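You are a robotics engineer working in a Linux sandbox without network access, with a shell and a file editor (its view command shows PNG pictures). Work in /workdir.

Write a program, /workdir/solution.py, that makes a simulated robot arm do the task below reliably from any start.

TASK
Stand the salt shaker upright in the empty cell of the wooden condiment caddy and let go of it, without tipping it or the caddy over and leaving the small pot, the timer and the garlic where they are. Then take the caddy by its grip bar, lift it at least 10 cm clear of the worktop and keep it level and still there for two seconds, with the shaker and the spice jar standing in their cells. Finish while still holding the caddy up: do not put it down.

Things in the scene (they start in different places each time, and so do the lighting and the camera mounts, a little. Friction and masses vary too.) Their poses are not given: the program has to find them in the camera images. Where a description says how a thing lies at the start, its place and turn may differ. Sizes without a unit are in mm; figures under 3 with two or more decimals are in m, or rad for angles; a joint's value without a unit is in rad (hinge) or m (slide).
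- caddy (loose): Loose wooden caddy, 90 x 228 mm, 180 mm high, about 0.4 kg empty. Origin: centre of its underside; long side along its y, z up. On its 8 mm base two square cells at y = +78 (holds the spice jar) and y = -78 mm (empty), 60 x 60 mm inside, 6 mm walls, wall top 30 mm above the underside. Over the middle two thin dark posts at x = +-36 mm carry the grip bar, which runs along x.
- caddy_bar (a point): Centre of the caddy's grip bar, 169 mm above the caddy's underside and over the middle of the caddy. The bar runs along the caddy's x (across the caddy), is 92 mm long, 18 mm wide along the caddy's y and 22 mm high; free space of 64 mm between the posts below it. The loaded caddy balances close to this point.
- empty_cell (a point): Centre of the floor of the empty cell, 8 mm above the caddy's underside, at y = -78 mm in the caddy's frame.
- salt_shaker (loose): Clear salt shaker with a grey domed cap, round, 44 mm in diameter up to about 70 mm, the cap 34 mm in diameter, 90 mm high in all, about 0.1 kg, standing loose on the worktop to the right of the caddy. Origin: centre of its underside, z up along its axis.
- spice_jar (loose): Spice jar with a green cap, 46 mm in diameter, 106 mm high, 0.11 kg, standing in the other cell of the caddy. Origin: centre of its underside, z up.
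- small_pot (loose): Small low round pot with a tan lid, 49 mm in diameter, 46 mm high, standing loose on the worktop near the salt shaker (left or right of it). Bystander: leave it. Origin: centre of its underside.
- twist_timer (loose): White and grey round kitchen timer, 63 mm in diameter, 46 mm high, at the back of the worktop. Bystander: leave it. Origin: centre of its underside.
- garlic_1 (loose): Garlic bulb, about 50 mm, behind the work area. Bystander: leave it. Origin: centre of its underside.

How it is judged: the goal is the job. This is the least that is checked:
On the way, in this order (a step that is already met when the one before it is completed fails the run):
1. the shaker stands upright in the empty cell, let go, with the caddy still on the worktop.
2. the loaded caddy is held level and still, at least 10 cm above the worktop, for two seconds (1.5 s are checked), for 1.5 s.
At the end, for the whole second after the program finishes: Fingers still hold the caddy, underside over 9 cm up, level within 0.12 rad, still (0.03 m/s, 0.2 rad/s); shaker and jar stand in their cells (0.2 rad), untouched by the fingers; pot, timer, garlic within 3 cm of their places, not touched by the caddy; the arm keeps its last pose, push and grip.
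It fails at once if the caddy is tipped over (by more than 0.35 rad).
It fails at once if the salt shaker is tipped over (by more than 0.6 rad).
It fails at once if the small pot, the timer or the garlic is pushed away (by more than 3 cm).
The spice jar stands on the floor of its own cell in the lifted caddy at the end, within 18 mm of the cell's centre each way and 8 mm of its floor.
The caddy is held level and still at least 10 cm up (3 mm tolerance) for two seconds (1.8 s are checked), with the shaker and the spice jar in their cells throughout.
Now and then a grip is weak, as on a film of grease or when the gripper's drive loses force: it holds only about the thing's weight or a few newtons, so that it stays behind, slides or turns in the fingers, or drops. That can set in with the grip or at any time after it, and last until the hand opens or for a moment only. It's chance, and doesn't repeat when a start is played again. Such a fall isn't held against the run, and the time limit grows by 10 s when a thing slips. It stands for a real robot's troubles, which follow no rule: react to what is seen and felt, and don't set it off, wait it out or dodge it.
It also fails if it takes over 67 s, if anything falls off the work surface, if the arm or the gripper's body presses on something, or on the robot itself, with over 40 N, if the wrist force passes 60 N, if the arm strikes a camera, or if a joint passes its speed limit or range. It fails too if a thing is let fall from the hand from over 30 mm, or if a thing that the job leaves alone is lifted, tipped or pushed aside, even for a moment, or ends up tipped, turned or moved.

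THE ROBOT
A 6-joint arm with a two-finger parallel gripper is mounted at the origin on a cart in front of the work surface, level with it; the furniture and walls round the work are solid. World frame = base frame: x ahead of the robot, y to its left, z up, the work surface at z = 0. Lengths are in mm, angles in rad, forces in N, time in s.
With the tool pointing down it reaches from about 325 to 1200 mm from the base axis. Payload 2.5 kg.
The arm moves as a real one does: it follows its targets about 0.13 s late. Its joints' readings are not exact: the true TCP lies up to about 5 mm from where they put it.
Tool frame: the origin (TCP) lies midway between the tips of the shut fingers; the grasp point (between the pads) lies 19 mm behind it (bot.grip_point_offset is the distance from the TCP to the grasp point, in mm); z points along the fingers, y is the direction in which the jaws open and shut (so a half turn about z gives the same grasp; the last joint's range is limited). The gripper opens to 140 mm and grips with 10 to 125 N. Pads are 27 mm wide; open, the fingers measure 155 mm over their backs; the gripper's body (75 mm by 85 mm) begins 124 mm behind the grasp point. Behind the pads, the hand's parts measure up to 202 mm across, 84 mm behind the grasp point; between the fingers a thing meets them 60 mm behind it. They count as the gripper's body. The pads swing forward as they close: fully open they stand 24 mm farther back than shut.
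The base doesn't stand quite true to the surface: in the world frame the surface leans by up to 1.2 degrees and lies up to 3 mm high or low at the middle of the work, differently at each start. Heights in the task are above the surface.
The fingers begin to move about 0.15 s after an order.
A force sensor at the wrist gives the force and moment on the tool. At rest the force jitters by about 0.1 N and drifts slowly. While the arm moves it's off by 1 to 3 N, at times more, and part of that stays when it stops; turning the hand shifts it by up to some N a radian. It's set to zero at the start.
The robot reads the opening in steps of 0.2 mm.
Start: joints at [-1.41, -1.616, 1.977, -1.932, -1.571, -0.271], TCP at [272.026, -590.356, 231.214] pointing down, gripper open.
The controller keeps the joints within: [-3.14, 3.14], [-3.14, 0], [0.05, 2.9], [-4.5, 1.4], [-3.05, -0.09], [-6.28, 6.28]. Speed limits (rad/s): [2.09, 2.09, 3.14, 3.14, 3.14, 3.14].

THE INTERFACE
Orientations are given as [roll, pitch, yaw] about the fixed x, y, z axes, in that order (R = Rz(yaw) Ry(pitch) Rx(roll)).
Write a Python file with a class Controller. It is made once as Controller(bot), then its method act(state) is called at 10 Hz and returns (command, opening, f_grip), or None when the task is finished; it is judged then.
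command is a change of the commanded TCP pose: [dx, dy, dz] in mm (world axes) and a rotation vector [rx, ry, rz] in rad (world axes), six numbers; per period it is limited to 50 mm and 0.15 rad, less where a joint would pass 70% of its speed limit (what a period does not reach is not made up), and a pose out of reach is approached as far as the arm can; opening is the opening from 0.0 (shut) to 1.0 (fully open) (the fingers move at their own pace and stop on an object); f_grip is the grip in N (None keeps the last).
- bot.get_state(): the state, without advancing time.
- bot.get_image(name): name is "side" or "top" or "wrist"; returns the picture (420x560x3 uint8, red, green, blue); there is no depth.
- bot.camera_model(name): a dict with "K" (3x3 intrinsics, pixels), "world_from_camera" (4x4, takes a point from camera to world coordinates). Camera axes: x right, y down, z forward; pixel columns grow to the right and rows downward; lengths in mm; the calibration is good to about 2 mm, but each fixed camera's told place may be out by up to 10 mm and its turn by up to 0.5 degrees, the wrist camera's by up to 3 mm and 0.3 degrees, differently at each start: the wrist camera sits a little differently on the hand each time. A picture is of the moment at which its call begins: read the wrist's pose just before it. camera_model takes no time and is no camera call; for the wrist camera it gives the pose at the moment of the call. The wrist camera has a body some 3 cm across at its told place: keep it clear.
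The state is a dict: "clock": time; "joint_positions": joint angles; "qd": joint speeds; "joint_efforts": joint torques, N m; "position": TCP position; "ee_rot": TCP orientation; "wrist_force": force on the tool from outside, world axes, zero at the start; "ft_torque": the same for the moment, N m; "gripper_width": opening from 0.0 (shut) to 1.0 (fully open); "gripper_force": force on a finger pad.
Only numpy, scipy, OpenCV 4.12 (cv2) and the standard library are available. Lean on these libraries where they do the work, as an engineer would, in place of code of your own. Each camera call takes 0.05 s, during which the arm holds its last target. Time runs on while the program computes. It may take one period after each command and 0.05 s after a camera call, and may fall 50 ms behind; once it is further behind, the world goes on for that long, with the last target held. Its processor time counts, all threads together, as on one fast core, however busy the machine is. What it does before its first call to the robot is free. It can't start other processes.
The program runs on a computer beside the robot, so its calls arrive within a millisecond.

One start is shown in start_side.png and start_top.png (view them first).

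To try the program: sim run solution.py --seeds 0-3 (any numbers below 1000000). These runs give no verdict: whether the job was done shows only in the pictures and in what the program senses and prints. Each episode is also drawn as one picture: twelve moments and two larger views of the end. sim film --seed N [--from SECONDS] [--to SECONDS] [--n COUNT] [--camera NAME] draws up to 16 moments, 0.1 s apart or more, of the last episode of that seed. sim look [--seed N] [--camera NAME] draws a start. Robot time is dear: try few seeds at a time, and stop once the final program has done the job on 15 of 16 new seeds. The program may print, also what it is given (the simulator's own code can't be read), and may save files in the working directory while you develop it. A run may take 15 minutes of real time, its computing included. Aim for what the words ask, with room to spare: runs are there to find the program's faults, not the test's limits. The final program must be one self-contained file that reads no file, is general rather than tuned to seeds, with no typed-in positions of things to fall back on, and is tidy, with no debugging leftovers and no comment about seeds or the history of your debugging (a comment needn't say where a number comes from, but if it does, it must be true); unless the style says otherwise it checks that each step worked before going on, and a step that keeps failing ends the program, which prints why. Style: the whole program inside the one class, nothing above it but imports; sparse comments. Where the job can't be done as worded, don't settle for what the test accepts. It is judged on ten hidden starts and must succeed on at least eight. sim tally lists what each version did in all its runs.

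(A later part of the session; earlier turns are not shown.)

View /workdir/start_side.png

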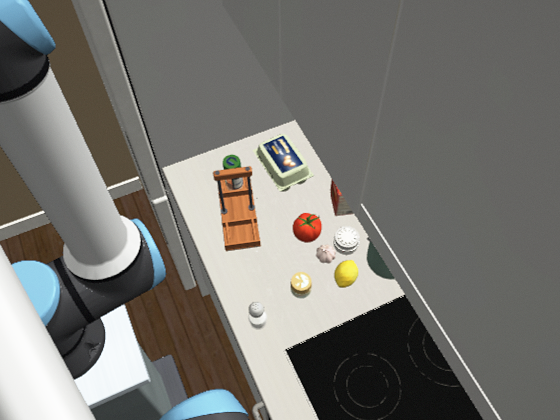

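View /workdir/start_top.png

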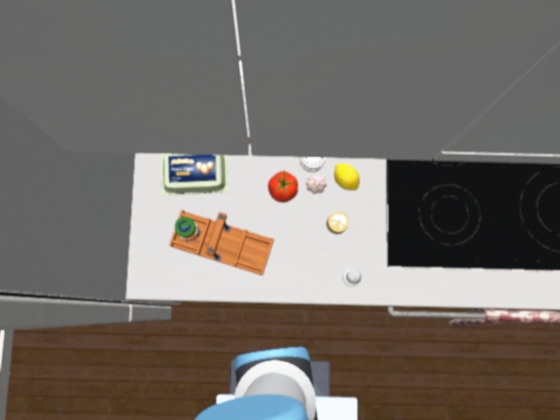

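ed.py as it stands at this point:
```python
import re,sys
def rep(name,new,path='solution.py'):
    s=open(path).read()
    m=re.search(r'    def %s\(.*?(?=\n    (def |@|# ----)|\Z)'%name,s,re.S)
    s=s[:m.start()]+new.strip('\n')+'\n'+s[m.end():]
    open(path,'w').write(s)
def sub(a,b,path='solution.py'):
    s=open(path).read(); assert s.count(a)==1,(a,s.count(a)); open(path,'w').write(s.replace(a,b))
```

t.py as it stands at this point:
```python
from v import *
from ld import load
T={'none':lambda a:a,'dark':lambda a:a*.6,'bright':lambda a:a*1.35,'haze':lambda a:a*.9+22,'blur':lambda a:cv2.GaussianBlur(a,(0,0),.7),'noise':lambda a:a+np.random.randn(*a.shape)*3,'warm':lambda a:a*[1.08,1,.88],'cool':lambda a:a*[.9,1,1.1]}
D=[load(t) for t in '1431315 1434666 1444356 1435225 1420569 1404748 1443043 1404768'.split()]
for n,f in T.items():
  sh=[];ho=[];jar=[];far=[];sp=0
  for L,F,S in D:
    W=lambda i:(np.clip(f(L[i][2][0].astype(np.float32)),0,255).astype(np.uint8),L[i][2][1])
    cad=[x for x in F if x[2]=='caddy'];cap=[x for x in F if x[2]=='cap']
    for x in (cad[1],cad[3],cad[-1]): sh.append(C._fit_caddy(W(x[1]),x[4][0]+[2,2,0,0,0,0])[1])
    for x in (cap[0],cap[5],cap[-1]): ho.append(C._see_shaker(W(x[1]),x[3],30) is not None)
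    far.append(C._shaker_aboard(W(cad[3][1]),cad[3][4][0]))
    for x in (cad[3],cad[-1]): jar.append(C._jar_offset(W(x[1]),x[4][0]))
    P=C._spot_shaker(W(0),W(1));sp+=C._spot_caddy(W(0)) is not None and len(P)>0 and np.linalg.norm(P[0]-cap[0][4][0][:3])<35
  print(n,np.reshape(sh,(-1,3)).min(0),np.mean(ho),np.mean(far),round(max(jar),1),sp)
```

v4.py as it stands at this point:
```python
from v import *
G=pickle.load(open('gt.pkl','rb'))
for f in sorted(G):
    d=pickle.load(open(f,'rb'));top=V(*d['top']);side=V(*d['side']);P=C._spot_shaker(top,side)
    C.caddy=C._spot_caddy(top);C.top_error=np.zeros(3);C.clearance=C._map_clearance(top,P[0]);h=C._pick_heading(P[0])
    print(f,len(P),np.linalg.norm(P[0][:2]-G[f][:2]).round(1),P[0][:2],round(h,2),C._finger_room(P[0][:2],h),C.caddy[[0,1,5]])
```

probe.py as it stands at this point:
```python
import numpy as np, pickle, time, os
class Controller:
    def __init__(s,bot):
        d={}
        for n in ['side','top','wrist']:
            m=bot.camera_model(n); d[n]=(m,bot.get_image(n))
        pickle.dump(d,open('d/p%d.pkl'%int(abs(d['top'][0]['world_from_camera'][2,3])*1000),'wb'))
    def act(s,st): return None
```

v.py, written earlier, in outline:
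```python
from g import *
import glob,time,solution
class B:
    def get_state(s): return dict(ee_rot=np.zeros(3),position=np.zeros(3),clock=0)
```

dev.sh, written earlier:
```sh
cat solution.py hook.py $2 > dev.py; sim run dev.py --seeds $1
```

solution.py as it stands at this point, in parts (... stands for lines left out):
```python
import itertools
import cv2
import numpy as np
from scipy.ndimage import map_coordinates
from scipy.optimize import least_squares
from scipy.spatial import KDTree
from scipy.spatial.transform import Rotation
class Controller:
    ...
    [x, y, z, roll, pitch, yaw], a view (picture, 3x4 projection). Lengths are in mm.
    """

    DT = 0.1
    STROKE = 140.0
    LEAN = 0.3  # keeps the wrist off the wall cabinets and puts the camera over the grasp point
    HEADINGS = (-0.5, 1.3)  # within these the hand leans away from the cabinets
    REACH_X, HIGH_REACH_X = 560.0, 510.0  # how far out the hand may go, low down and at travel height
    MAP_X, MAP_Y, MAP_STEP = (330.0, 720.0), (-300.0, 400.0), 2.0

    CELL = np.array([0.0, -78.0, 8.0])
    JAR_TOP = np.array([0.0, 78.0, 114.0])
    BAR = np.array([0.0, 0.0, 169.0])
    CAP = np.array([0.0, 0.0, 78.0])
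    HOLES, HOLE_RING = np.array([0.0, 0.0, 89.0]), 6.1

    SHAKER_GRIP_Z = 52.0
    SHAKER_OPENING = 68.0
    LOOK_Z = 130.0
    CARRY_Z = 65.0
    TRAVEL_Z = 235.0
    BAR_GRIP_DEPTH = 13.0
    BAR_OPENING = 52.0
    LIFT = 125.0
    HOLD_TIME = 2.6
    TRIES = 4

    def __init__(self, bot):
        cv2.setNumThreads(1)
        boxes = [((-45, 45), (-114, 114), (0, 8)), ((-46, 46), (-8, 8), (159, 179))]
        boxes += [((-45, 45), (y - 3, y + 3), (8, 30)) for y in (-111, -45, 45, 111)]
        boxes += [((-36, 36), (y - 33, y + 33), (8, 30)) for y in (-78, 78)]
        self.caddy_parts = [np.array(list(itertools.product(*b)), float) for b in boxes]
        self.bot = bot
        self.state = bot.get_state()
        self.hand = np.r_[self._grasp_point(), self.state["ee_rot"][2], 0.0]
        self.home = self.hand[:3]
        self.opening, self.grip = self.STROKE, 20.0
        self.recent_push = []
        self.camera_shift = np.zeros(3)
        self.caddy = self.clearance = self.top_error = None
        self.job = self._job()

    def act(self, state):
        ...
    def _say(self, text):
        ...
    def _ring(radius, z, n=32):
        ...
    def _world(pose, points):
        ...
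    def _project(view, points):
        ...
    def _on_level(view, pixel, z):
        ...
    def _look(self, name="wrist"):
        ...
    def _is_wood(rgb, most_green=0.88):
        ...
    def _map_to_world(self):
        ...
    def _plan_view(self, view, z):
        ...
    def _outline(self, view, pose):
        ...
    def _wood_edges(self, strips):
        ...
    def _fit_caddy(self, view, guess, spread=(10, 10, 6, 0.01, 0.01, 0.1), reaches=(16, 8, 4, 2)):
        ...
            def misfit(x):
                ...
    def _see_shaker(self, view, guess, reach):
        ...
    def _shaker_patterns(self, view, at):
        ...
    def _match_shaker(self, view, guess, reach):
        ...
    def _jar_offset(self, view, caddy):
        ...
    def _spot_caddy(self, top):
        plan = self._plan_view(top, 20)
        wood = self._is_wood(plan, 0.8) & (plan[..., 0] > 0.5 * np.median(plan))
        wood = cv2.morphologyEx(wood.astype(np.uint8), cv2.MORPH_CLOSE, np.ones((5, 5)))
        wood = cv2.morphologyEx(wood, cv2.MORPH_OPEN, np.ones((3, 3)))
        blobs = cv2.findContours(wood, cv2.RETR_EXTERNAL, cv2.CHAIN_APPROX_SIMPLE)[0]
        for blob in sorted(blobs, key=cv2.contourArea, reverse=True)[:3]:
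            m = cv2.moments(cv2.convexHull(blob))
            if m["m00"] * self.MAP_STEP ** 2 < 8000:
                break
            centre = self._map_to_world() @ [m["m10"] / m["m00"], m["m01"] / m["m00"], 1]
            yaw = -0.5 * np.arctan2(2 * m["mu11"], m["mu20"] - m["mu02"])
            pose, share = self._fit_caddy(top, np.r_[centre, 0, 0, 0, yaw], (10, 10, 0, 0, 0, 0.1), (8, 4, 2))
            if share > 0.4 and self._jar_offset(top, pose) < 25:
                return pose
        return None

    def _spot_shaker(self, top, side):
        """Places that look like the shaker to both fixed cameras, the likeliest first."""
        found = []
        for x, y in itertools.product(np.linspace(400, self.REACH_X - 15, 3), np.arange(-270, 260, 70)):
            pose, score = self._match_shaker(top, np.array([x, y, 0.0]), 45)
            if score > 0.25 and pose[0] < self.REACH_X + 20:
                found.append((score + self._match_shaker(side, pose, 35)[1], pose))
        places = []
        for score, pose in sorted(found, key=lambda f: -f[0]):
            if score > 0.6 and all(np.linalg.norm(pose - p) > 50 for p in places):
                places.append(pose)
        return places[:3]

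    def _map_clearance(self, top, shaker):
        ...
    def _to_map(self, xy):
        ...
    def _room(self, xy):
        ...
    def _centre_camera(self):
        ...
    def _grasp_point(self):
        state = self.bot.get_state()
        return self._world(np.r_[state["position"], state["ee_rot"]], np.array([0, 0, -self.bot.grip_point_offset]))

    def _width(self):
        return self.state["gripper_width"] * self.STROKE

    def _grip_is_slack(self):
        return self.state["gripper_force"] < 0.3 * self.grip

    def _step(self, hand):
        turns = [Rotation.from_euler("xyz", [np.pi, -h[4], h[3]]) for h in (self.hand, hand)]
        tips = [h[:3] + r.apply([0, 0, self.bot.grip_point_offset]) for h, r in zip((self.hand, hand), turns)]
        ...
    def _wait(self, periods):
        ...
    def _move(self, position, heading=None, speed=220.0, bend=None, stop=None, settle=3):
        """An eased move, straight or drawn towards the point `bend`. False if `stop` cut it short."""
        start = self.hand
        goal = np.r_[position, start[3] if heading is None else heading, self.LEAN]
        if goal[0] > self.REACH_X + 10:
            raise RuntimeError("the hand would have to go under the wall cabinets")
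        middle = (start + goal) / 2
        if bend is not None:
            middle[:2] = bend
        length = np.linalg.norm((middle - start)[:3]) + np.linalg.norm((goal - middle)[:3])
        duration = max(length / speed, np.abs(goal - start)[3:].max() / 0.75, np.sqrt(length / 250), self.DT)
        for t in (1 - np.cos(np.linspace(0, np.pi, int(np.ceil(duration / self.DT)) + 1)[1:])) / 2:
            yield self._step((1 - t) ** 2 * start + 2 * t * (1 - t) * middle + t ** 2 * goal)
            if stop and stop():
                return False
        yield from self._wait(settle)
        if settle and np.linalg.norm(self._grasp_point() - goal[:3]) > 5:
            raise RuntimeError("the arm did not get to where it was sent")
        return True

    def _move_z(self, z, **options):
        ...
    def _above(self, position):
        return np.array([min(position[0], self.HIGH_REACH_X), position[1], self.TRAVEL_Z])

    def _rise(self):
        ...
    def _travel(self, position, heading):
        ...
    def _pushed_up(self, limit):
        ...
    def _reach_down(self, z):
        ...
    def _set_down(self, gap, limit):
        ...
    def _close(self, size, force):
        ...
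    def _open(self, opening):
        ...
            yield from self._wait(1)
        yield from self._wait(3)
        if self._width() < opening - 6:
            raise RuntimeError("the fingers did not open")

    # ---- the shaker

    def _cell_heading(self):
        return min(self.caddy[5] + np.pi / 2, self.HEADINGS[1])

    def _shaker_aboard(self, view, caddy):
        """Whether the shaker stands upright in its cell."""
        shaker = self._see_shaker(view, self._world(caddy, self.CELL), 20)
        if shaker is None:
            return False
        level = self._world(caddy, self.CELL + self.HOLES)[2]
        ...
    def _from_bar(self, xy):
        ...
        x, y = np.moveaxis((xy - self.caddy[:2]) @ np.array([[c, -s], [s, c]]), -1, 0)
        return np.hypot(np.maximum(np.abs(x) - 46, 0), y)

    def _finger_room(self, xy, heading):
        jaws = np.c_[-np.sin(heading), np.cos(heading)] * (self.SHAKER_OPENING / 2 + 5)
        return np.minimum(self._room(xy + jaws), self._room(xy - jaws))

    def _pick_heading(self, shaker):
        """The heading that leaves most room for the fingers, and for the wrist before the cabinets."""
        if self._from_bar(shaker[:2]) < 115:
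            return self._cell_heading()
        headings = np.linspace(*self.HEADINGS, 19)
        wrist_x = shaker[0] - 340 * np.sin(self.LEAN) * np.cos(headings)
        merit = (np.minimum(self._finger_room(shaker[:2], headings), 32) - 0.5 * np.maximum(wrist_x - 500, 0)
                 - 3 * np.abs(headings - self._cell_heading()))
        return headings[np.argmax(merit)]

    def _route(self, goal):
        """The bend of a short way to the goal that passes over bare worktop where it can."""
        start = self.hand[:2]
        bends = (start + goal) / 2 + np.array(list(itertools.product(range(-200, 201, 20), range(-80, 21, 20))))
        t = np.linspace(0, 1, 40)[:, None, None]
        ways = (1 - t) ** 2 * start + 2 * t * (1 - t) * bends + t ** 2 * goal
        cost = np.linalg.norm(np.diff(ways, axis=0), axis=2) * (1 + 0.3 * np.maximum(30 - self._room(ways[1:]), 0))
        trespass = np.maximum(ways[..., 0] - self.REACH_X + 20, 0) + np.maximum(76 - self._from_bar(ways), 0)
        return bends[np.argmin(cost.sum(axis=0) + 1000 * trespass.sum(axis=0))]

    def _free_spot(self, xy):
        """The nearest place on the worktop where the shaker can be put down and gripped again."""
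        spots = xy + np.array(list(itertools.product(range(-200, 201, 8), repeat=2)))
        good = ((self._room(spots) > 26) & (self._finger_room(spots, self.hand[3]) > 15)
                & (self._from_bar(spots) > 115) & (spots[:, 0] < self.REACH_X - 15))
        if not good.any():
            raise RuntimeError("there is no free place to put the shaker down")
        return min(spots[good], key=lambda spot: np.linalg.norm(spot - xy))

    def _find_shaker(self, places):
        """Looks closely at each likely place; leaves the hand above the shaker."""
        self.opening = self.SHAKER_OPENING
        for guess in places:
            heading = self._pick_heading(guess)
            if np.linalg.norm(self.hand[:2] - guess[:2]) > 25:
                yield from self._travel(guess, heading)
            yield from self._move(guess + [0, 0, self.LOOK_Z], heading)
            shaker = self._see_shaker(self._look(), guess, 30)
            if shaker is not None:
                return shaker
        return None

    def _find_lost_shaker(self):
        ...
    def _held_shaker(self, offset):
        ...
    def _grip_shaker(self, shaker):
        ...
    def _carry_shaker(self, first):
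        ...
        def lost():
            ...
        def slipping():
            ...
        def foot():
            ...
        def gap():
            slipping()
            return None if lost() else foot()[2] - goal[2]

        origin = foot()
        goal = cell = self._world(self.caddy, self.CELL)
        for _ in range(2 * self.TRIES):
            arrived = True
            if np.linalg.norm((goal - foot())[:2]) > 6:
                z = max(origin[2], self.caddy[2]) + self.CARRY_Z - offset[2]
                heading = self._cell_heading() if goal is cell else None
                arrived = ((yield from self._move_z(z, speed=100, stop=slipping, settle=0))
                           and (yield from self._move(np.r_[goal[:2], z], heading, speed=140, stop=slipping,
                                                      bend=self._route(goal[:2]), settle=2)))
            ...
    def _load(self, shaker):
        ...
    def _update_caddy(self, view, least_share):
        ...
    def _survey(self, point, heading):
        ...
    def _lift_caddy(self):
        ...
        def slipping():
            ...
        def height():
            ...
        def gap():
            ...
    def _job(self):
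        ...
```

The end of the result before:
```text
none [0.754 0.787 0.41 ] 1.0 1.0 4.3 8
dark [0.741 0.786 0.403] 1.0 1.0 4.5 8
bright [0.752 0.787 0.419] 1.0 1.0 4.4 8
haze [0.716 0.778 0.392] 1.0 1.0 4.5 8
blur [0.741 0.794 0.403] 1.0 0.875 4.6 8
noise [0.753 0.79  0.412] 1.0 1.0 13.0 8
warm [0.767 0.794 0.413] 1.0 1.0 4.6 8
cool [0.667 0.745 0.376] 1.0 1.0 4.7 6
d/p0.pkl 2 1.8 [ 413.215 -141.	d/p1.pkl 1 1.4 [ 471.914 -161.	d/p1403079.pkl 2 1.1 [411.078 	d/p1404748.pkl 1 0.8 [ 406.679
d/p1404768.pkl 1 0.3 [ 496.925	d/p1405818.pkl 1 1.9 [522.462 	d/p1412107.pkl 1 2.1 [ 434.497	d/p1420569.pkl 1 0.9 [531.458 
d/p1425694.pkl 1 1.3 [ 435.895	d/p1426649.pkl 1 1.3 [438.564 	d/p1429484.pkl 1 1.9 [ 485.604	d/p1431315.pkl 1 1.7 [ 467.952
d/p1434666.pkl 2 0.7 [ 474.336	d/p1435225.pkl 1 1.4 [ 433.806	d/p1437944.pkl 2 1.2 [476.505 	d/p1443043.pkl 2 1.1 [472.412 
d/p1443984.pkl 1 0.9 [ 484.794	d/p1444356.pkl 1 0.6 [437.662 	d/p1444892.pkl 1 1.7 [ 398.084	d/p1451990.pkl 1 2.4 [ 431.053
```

```bash
cd /workdir; cat > e12.py <<'E'
from ed import *
sub('''        wood = self._is_wood(plan, 0.8) & (plan[..., 0] > 0.5 * np.median(plan))
''','''        plan = 200 * (plan / np.median(plan, axis=(0, 1)))  # the worktop is the white reference
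        wood = self._is_wood(plan, 0.8) & (plan[..., 0] > 100)
''')
E
python3 e12.py; python3 t.py | tail -3; python3 v4.py | wc -l; python3 -m pyflakes solution.py 2>&1 | head; sim run solution.py --seeds 100-107 | grep -v drawn
```

```text
noise [0.753 0.782 0.418] 1.0 1.0 12.9 8
warm [0.767 0.794 0.413] 1.0 1.0 4.6 8
cool [0.667 0.745 0.376] 1.0 1.0 4.7 6
20
seed 100: ran (32.4 s)
  peaks (forces smoothed over 0.04 s; joint_speed as a share of its limit): {'wrist_N': 30.22, 'joint_speed': 0.49}
  printed:
     18.9 s  the shaker stands in its cell
     31.1 s  holding the loaded caddy 124 mm up, 0.015 rad off level
seed 101: ran (32.95 s)
  peaks (forces smoothed over 0.04 s; joint_speed as a share of its limit): {'wrist_N': 23.07, 'joint_speed': 0.49}
  printed:
     19.9 s  the shaker stands in its cell
     31.6 s  holding the loaded caddy 124 mm up, 0.015 rad off level
seed 102: ran (31.6 s)
  peaks (forces smoothed over 0.04 s; joint_speed as a share of its limit): {'wrist_N': 19.43, 'joint_speed': 0.48}
  printed:
     18.4 s  the shaker stands in its cell
     30.2 s  holding the loaded caddy 125 mm up, 0.011 rad off level
seed 103: ran (32.5 s)
  peaks (forces smoothed over 0.04 s; joint_speed as a share of its limit): {'wrist_N': 19.86, 'joint_speed': 0.46}
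  printed:
     19.4 s  the shaker stands in its cell
     31.1 s  holding the loaded caddy 123 mm up, 0.006 rad off level
seed 104: ran (7.1 s)
  peaks (forces smoothed over 0.04 s; joint_speed as a share of its limit): {'wrist_N': 0.56, 'joint_speed': 0.34}
  printed:
      5.8 s  giving up: the hand would have to go under the wall cabinets
seed 105: ran (30.4 s)
  peaks (forces smoothed over 0.04 s; joint_speed as a share of its limit): {'wrist_N': 17.63, 'joint_speed': 0.49}
  printed:
     17.6 s  the shaker stands in its cell
     29.1 s  holding the loaded caddy 123 mm up, 0.013 rad off level
seed 106: ran (33.4 s)
  peaks (forces smoothed over 0.04 s; joint_speed as a share of its limit): {'wrist_N': 17.5, 'joint_speed': 0.47}
  printed:
     20.8 s  the shaker stands in its cell
     32.0 s  holding the loaded caddy 124 mm up, 0.020 rad off level
seed 107: ran (32.0 s)
  peaks (forces smoothed over 0.04 s; joint_speed as a share of its limit): {'wrist_N': 13.37, 'joint_speed': 0.46}
  printed:
     19.6 s  the shaker stands in its cell
     30.6 s  holding the loaded caddy 123 mm up, 0.010 rad off level
8 run
```

```bash
cd /workdir; sim run probe.py --seeds 104 | tail -1; cat > t3.py <<'E'
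from v import *
import os
f=max(glob.glob('d/p*.pkl'),key=os.path.getmtime);d=pickle.load(open(f,'rb'));top=V(*d['top']);side=V(*d['side'])
print(f,C._spot_caddy(top))
for p in C._spot_shaker(top,side): print(p,C._match_shaker(top,p,10),C._match_shaker(side,p,35))
cv2.imwrite('m.png',np.hstack([cv2.resize(v[0][100:350,100:420,::-1],None,fx=2.5,fy=2.5,interpolation=cv2.INTER_CUBIC) for v in(top,side)]))
E
python3 t3.py
```

View /workdir/m.png

```text
1 run
d/p1401629.pkl [460.794 115.906   0.      0.      0.     -0.32 ]
[ 571.841 -100.791    0.   ] (array([ 571.841, -100.791,    0.   ]), 0.8254838585853577) (array([ 570.343, -108.545,    0.   ]), 0.7404137849807739)
[531.47   16.846   0.   ] (array([531.47 ,  16.846,   0.   ]), 0.3093186914920807) (array([520.274, -22.542,   0.   ]), 0.29371410608291626)
```

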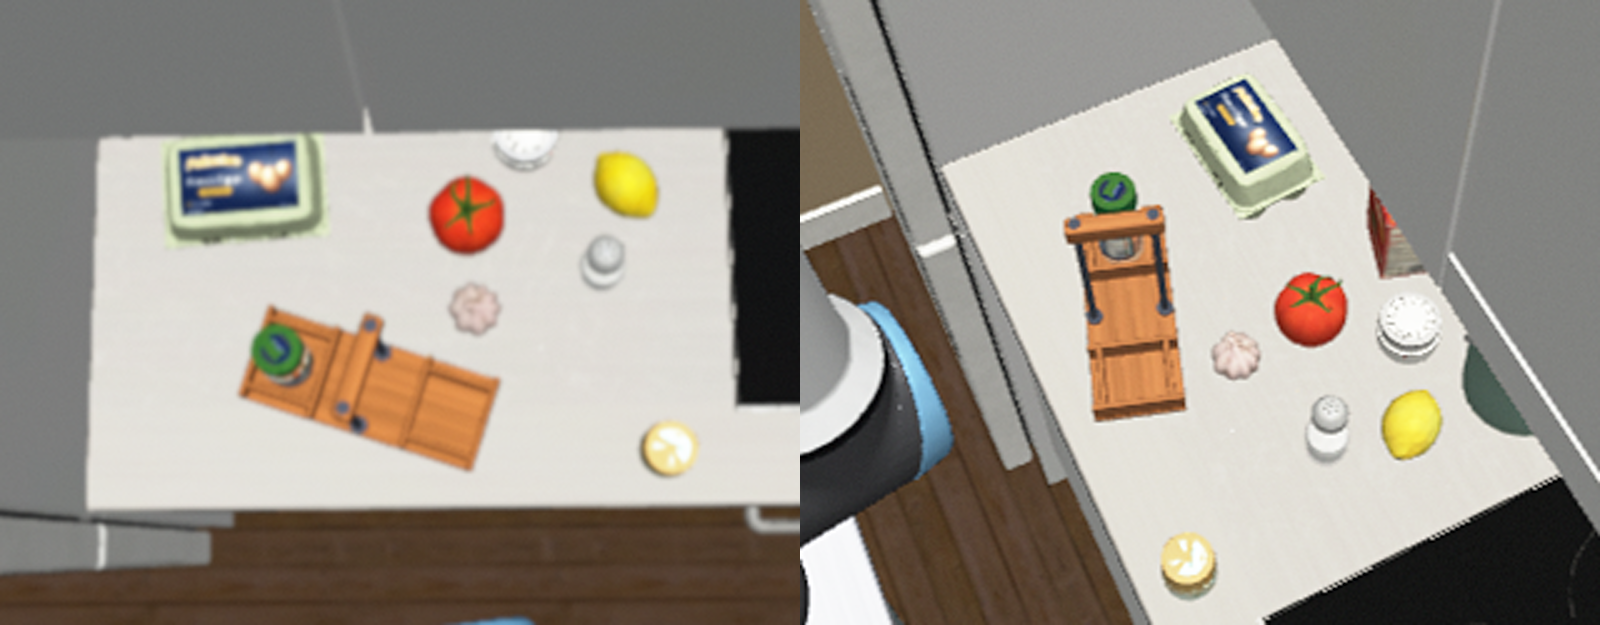

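```bash
cd /workdir; mkdir -p lk; for s in $(seq 200 271); do p=$(sim look --seed $s --camera top | awk '{print $2}'); mv $p lk/$s.png; done; python3 -c "
import cv2,numpy as np
c=[]
for s in range(200,272):
    i=cv2.imread('lk/%d.png'%s)[140:325,120:410].copy();cv2.putText(i,str(s),(2,14),0,.5,(255,0,0),1);c.append(i)
for k in (0,1): cv2.imwrite('m%d.png'%k,np.vstack([np.hstack(c[i:i+6]) for i in range(36*k,36*k+36,6)]))"
```

View /workdir/m0.png

View /workdir/m1.png

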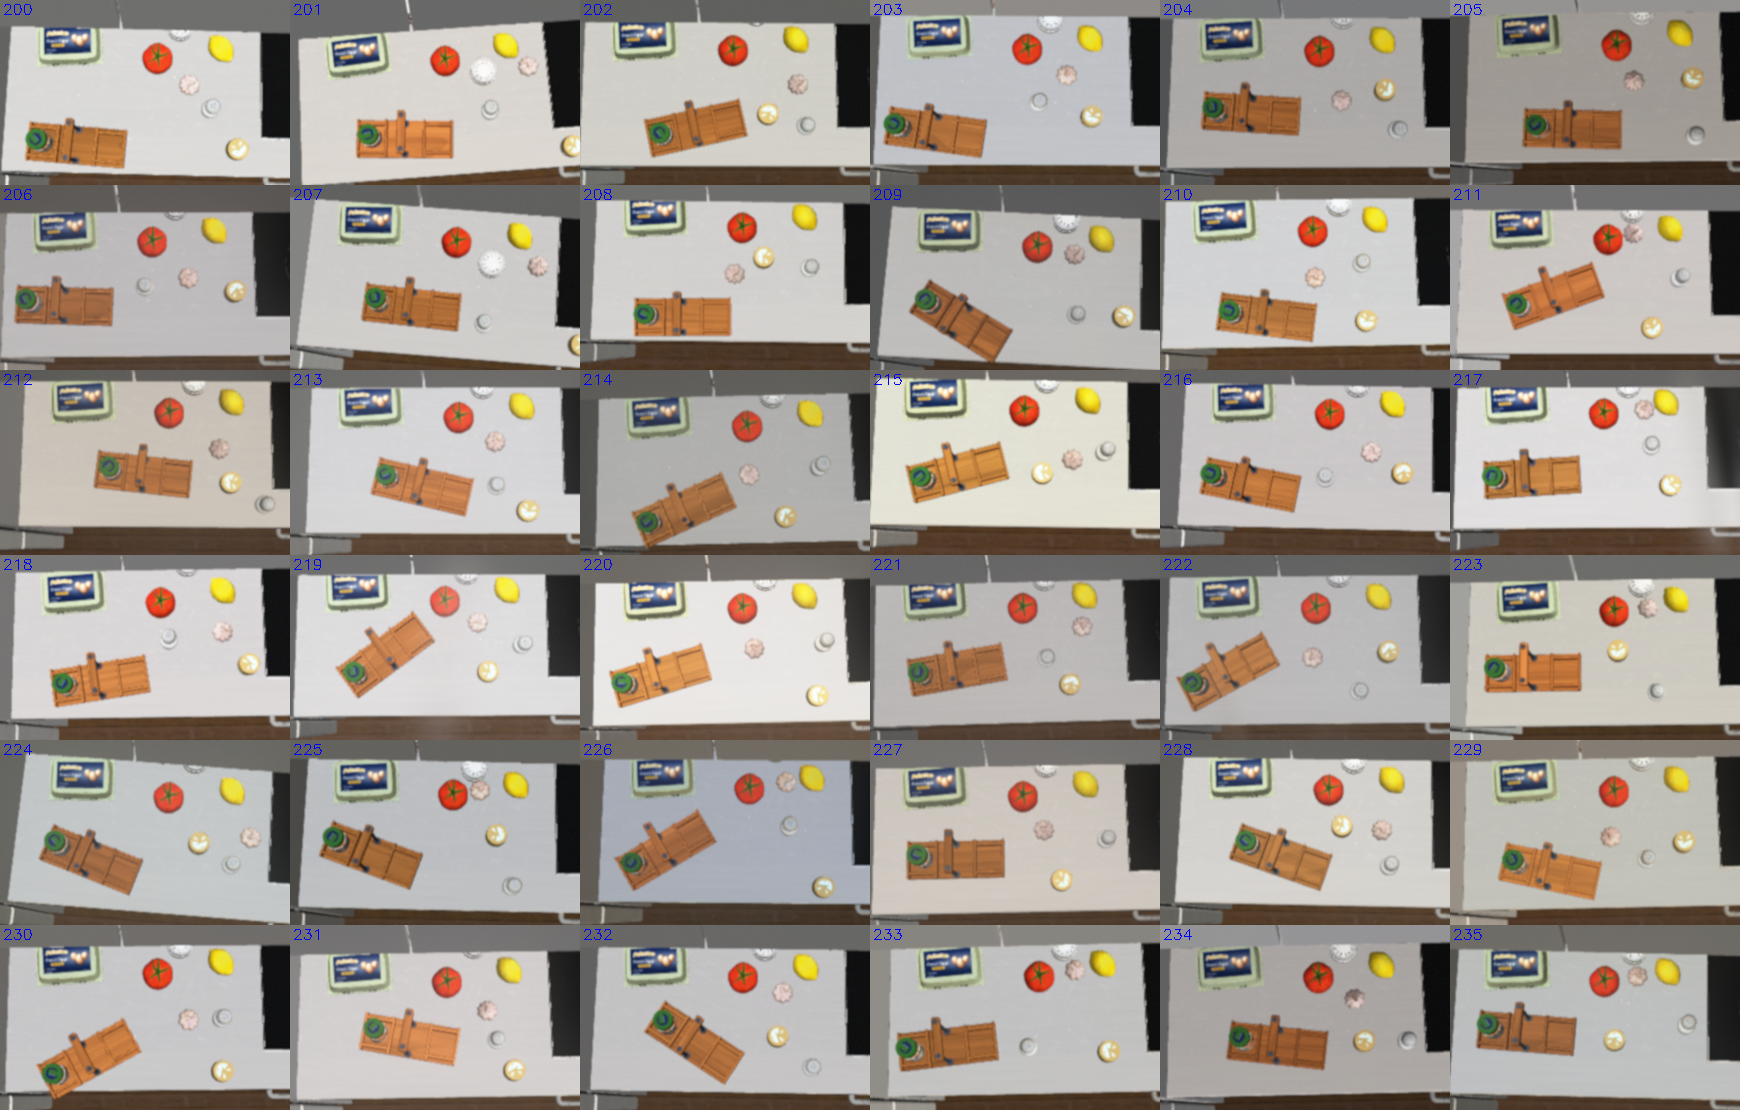

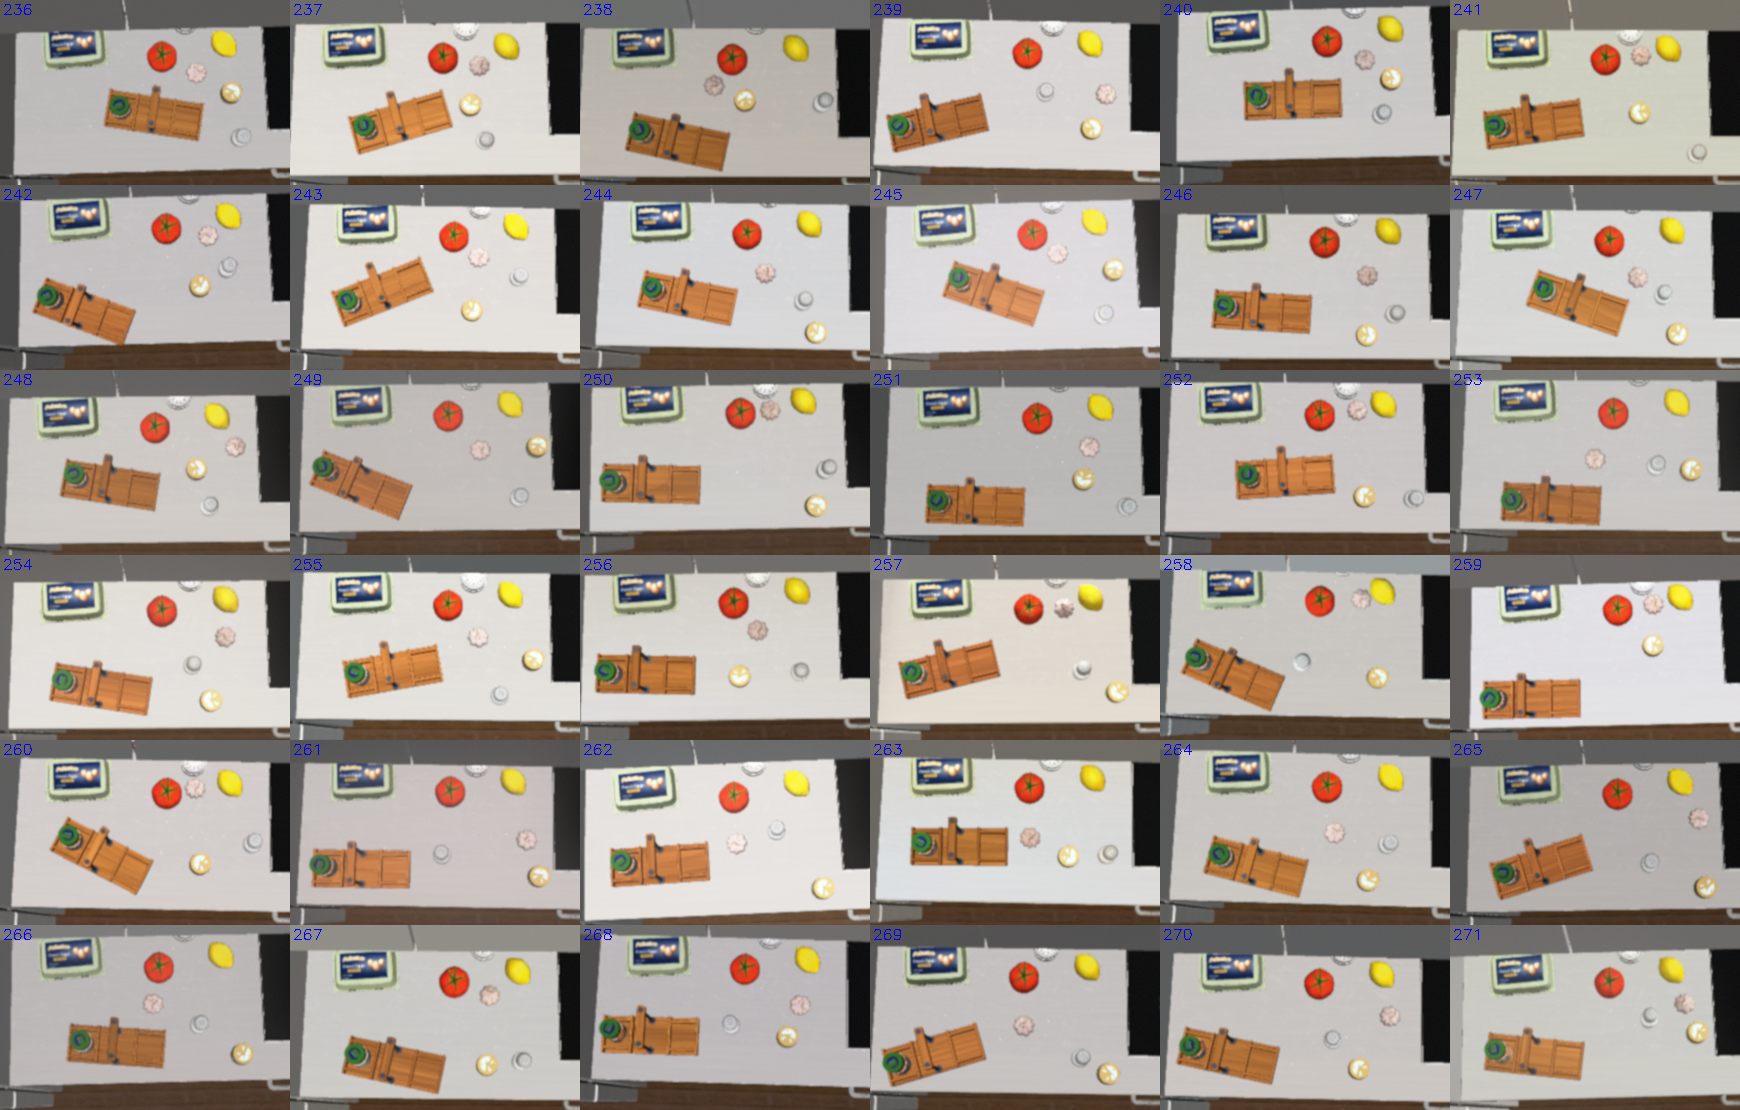

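```bash
cd /workdir; cat > e13.py <<'E'
from ed import *
sub("    REACH_X, HIGH_REACH_X = 560.0, 510.0  # how far out the hand may go, low down and at travel height\n",
"    CABINET_X, CABINET_Z = 590.0, 445.0  # front and underside of the wall cabinets\n")
sub("    TRAVEL_Z = 235.0\n","    TRAVEL_Z, TRAVEL_X_MAX = 235.0, 510.0\n")
sub("self.HIGH_REACH_X","self.TRAVEL_X_MAX")
sub("if goal[0] > self.REACH_X + 10:","if self._cabinet_room(goal[0], goal[2], goal[3]) < 2:")
sub("the hand would have to go under the wall cabinets","the wrist would meet the wall cabinets")
sub("np.linspace(400, self.REACH_X - 15, 3)","np.arange(400, 630, 70)")
sub("pose[0] < self.REACH_X + 20","self._cabinet_room(pose[0], self.LOOK_Z, 0.0) > 15")
sub("    def _grip_is_slack(self):",'''    def _cabinet_room(self, x, z, heading):
        """How far the hand and wrist, taken as a leaning rod 100 mm thick, stay short of the cabinets."""
        return self.CABINET_X - 50 - x + (self.CABINET_Z - 15 - z) * np.tan(self.LEAN) * np.cos(heading)

    def _grip_is_slack(self):''')
rep('_cell_heading','''
    def _cell_heading(self):
        return self._best_heading(self._world(self.caddy, self.CELL))
''')
rep('_pick_heading','''
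    def _best_heading(self, place):
        """The heading at a shaker's place that leaves room for the fingers, the grip bar and the wrist."""
        headings = np.linspace(*self.HEADINGS, 37)
        askew = np.abs(headings - self.caddy[5] - np.pi / 2)
        merit = np.minimum(self._finger_room(place[:2], headings), 32) - 3 * askew
        merit += 2 * np.minimum(self._cabinet_room(place[0], place[2] + self.LOOK_Z, headings), 20)
        if self._from_bar(place[:2]) < 115:
            merit -= 100 * (askew > 1.25)
        return headings[np.argmax(merit)]
''')
sub("self._pick_heading(guess)","self._best_heading(guess)")
sub("def _route(self, goal):","def _route(self, goal, heading):")
sub('''        trespass = np.maximum(ways[..., 0] - self.REACH_X + 20, 0) + np.maximum(76 - self._from_bar(ways), 0)
''','''        room = self._cabinet_room(ways[..., 0], self.hand[2], self.hand[3] + t[:, 0] * (heading - self.hand[3]))
        trespass = np.maximum(18 - room, 0) + np.maximum(76 - self._from_bar(ways), 0)
''')
sub("if goal is cell else None","if goal is cell else self.hand[3]")
sub("self._route(goal[:2])","self._route(goal[:2], heading)")
sub('''                & (self._from_bar(spots) > 115) & (spots[:, 0] < self.REACH_X - 15))''','''                & (self._from_bar(spots) > 115) & (self._cabinet_room(spots[:, 0], self.LOOK_Z, self.hand[3]) > 15))''')
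sub("self.caddy = self.clearance = self.top_error = None","self.top_error = np.zeros(3)\n        self.caddy = self.clearance = None")
E
python3 e13.py; grep -n REACH solution.py; sed -i 's/_pick_heading/_best_heading/' v4.py; python3 v4.py | cut -c1-70;  for s in 104 219 259; do sh dev.sh $s | grep -v drawn; done
```

```text
d/p0.pkl 2 1.8 [ 413.215 -141.425] 0.25 [33.566] [498.446 158.95   -0.
d/p1.pkl 2 2.3 [ 473.891 -161.475] 1.3 [16.361] [499.568 165.265   0.2
d/p1403079.pkl 2 1.1 [411.078 -66.591] 0.7 [31.954] [428.394 179.318  
d/p1404748.pkl 1 0.8 [ 406.679 -110.479] 0.25 [29.783] [471.006 202.26
d/p1404768.pkl 1 0.3 [ 496.655 -140.034] 1.3 [33.076] [498.75  143.691
d/p1405818.pkl 1 1.1 [521.423  48.156] 1.0 [29.759] [445.13  214.515  
d/p1412107.pkl 1 1.8 [ 434.241 -111.644] 0.8 [33.508] [447.124 188.996
d/p1420569.pkl 1 0.8 [531.026  16.989] 1.3 [35.255] [525.206 187.522  
d/p1425694.pkl 2 1.5 [ 435.665 -173.837] 1.3 [23.731] [439.672  50.331
d/p1426649.pkl 1 1.4 [440.607  21.712] 1.3 [35.028] [503.832 208.483  
d/p1429484.pkl 2 1.7 [ 485.382 -107.06 ] 1.3 [59.492] [438.392  99.491
d/p1431315.pkl 2 0.3 [ 470. -130.] 1.25 [42.208] [460.945 240.156  -0.
d/p1434666.pkl 3 0.9 [ 474.127 -160.046] 0.65 [32.427] [493.911 135.71
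d/p1435225.pkl 1 1.0 [ 435.734 -127.707] 1.3 [34.155] [443.792 221.493
d/p1437944.pkl 2 0.6 [477.703 -31.101] 0.55 [31.912] [467.925 204.159 
d/p1443043.pkl 3 1.3 [472.215 -15.252] 1.3 [73.42] [458.095 190.283  -
d/p1443984.pkl 2 1.2 [ 484.583 -103.166] 0.3 [33.55] [453.37  206.62  
d/p1444356.pkl 1 0.6 [437.662 -88.686] -0.05 [20.993] [472.65   87.529
d/p1444892.pkl 2 1.7 [ 398.084 -161.725] 0.1 [32.19] [482.33   70.855 
d/p1451990.pkl 2 2.2 [ 430.846 -111.784] 0.05 [33.205] [491.632 118.32
seed 104: ran (40.3 s, 0.05 s of it while the program computed)
  peaks (forces smoothed over 0.04 s; joint_speed as a share of its limit): {'wrist_N': 25.36, 'joint_speed': 0.5}
  printed:
    tag 1401629
     10.3 s  no good grip on the shaker
    set down gap 0.060605918271377845
     27.1 s  the shaker stands in its cell
     39.0 s  holding the loaded caddy 123 mm up, 0.015 rad off level
    shift [0.391 0.    0.   ] toperr [12.024 -1.175 -1.967]
1 run
seed 219: ran (31.96 s, 0.06 s of it while the program computed)
  peaks (forces smoothed over 0.04 s; joint_speed as a share of its limit): {'wrist_N': 13.7, 'joint_speed': 0.48}
  printed:
    tag 1431303
    set down gap 0.3998057876156089
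     20.1 s  the shaker stands in its cell
     30.6 s  holding the loaded caddy 124 mm up, 0.004 rad off level
    shift [1.486 0.    0.   ] toperr [ 6.938 -1.374 -3.712]
1 run
seed 259: ran (41.05 s)
  peaks (forces smoothed over 0.04 s; joint_speed as a share of its limit): {'wrist_N': 17.45, 'joint_speed': 0.5}
  printed:
    tag 1431806
     10.8 s  no good grip on the shaker
    set down gap 2.219691667940891
     28.1 s  the shaker stands in its cell
     39.7 s  holding the loaded caddy 136 mm up, 0.025 rad off level
    shift [1.408 0.    0.   ] toperr [ 6.934  6.715 -0.142]
1 run
```

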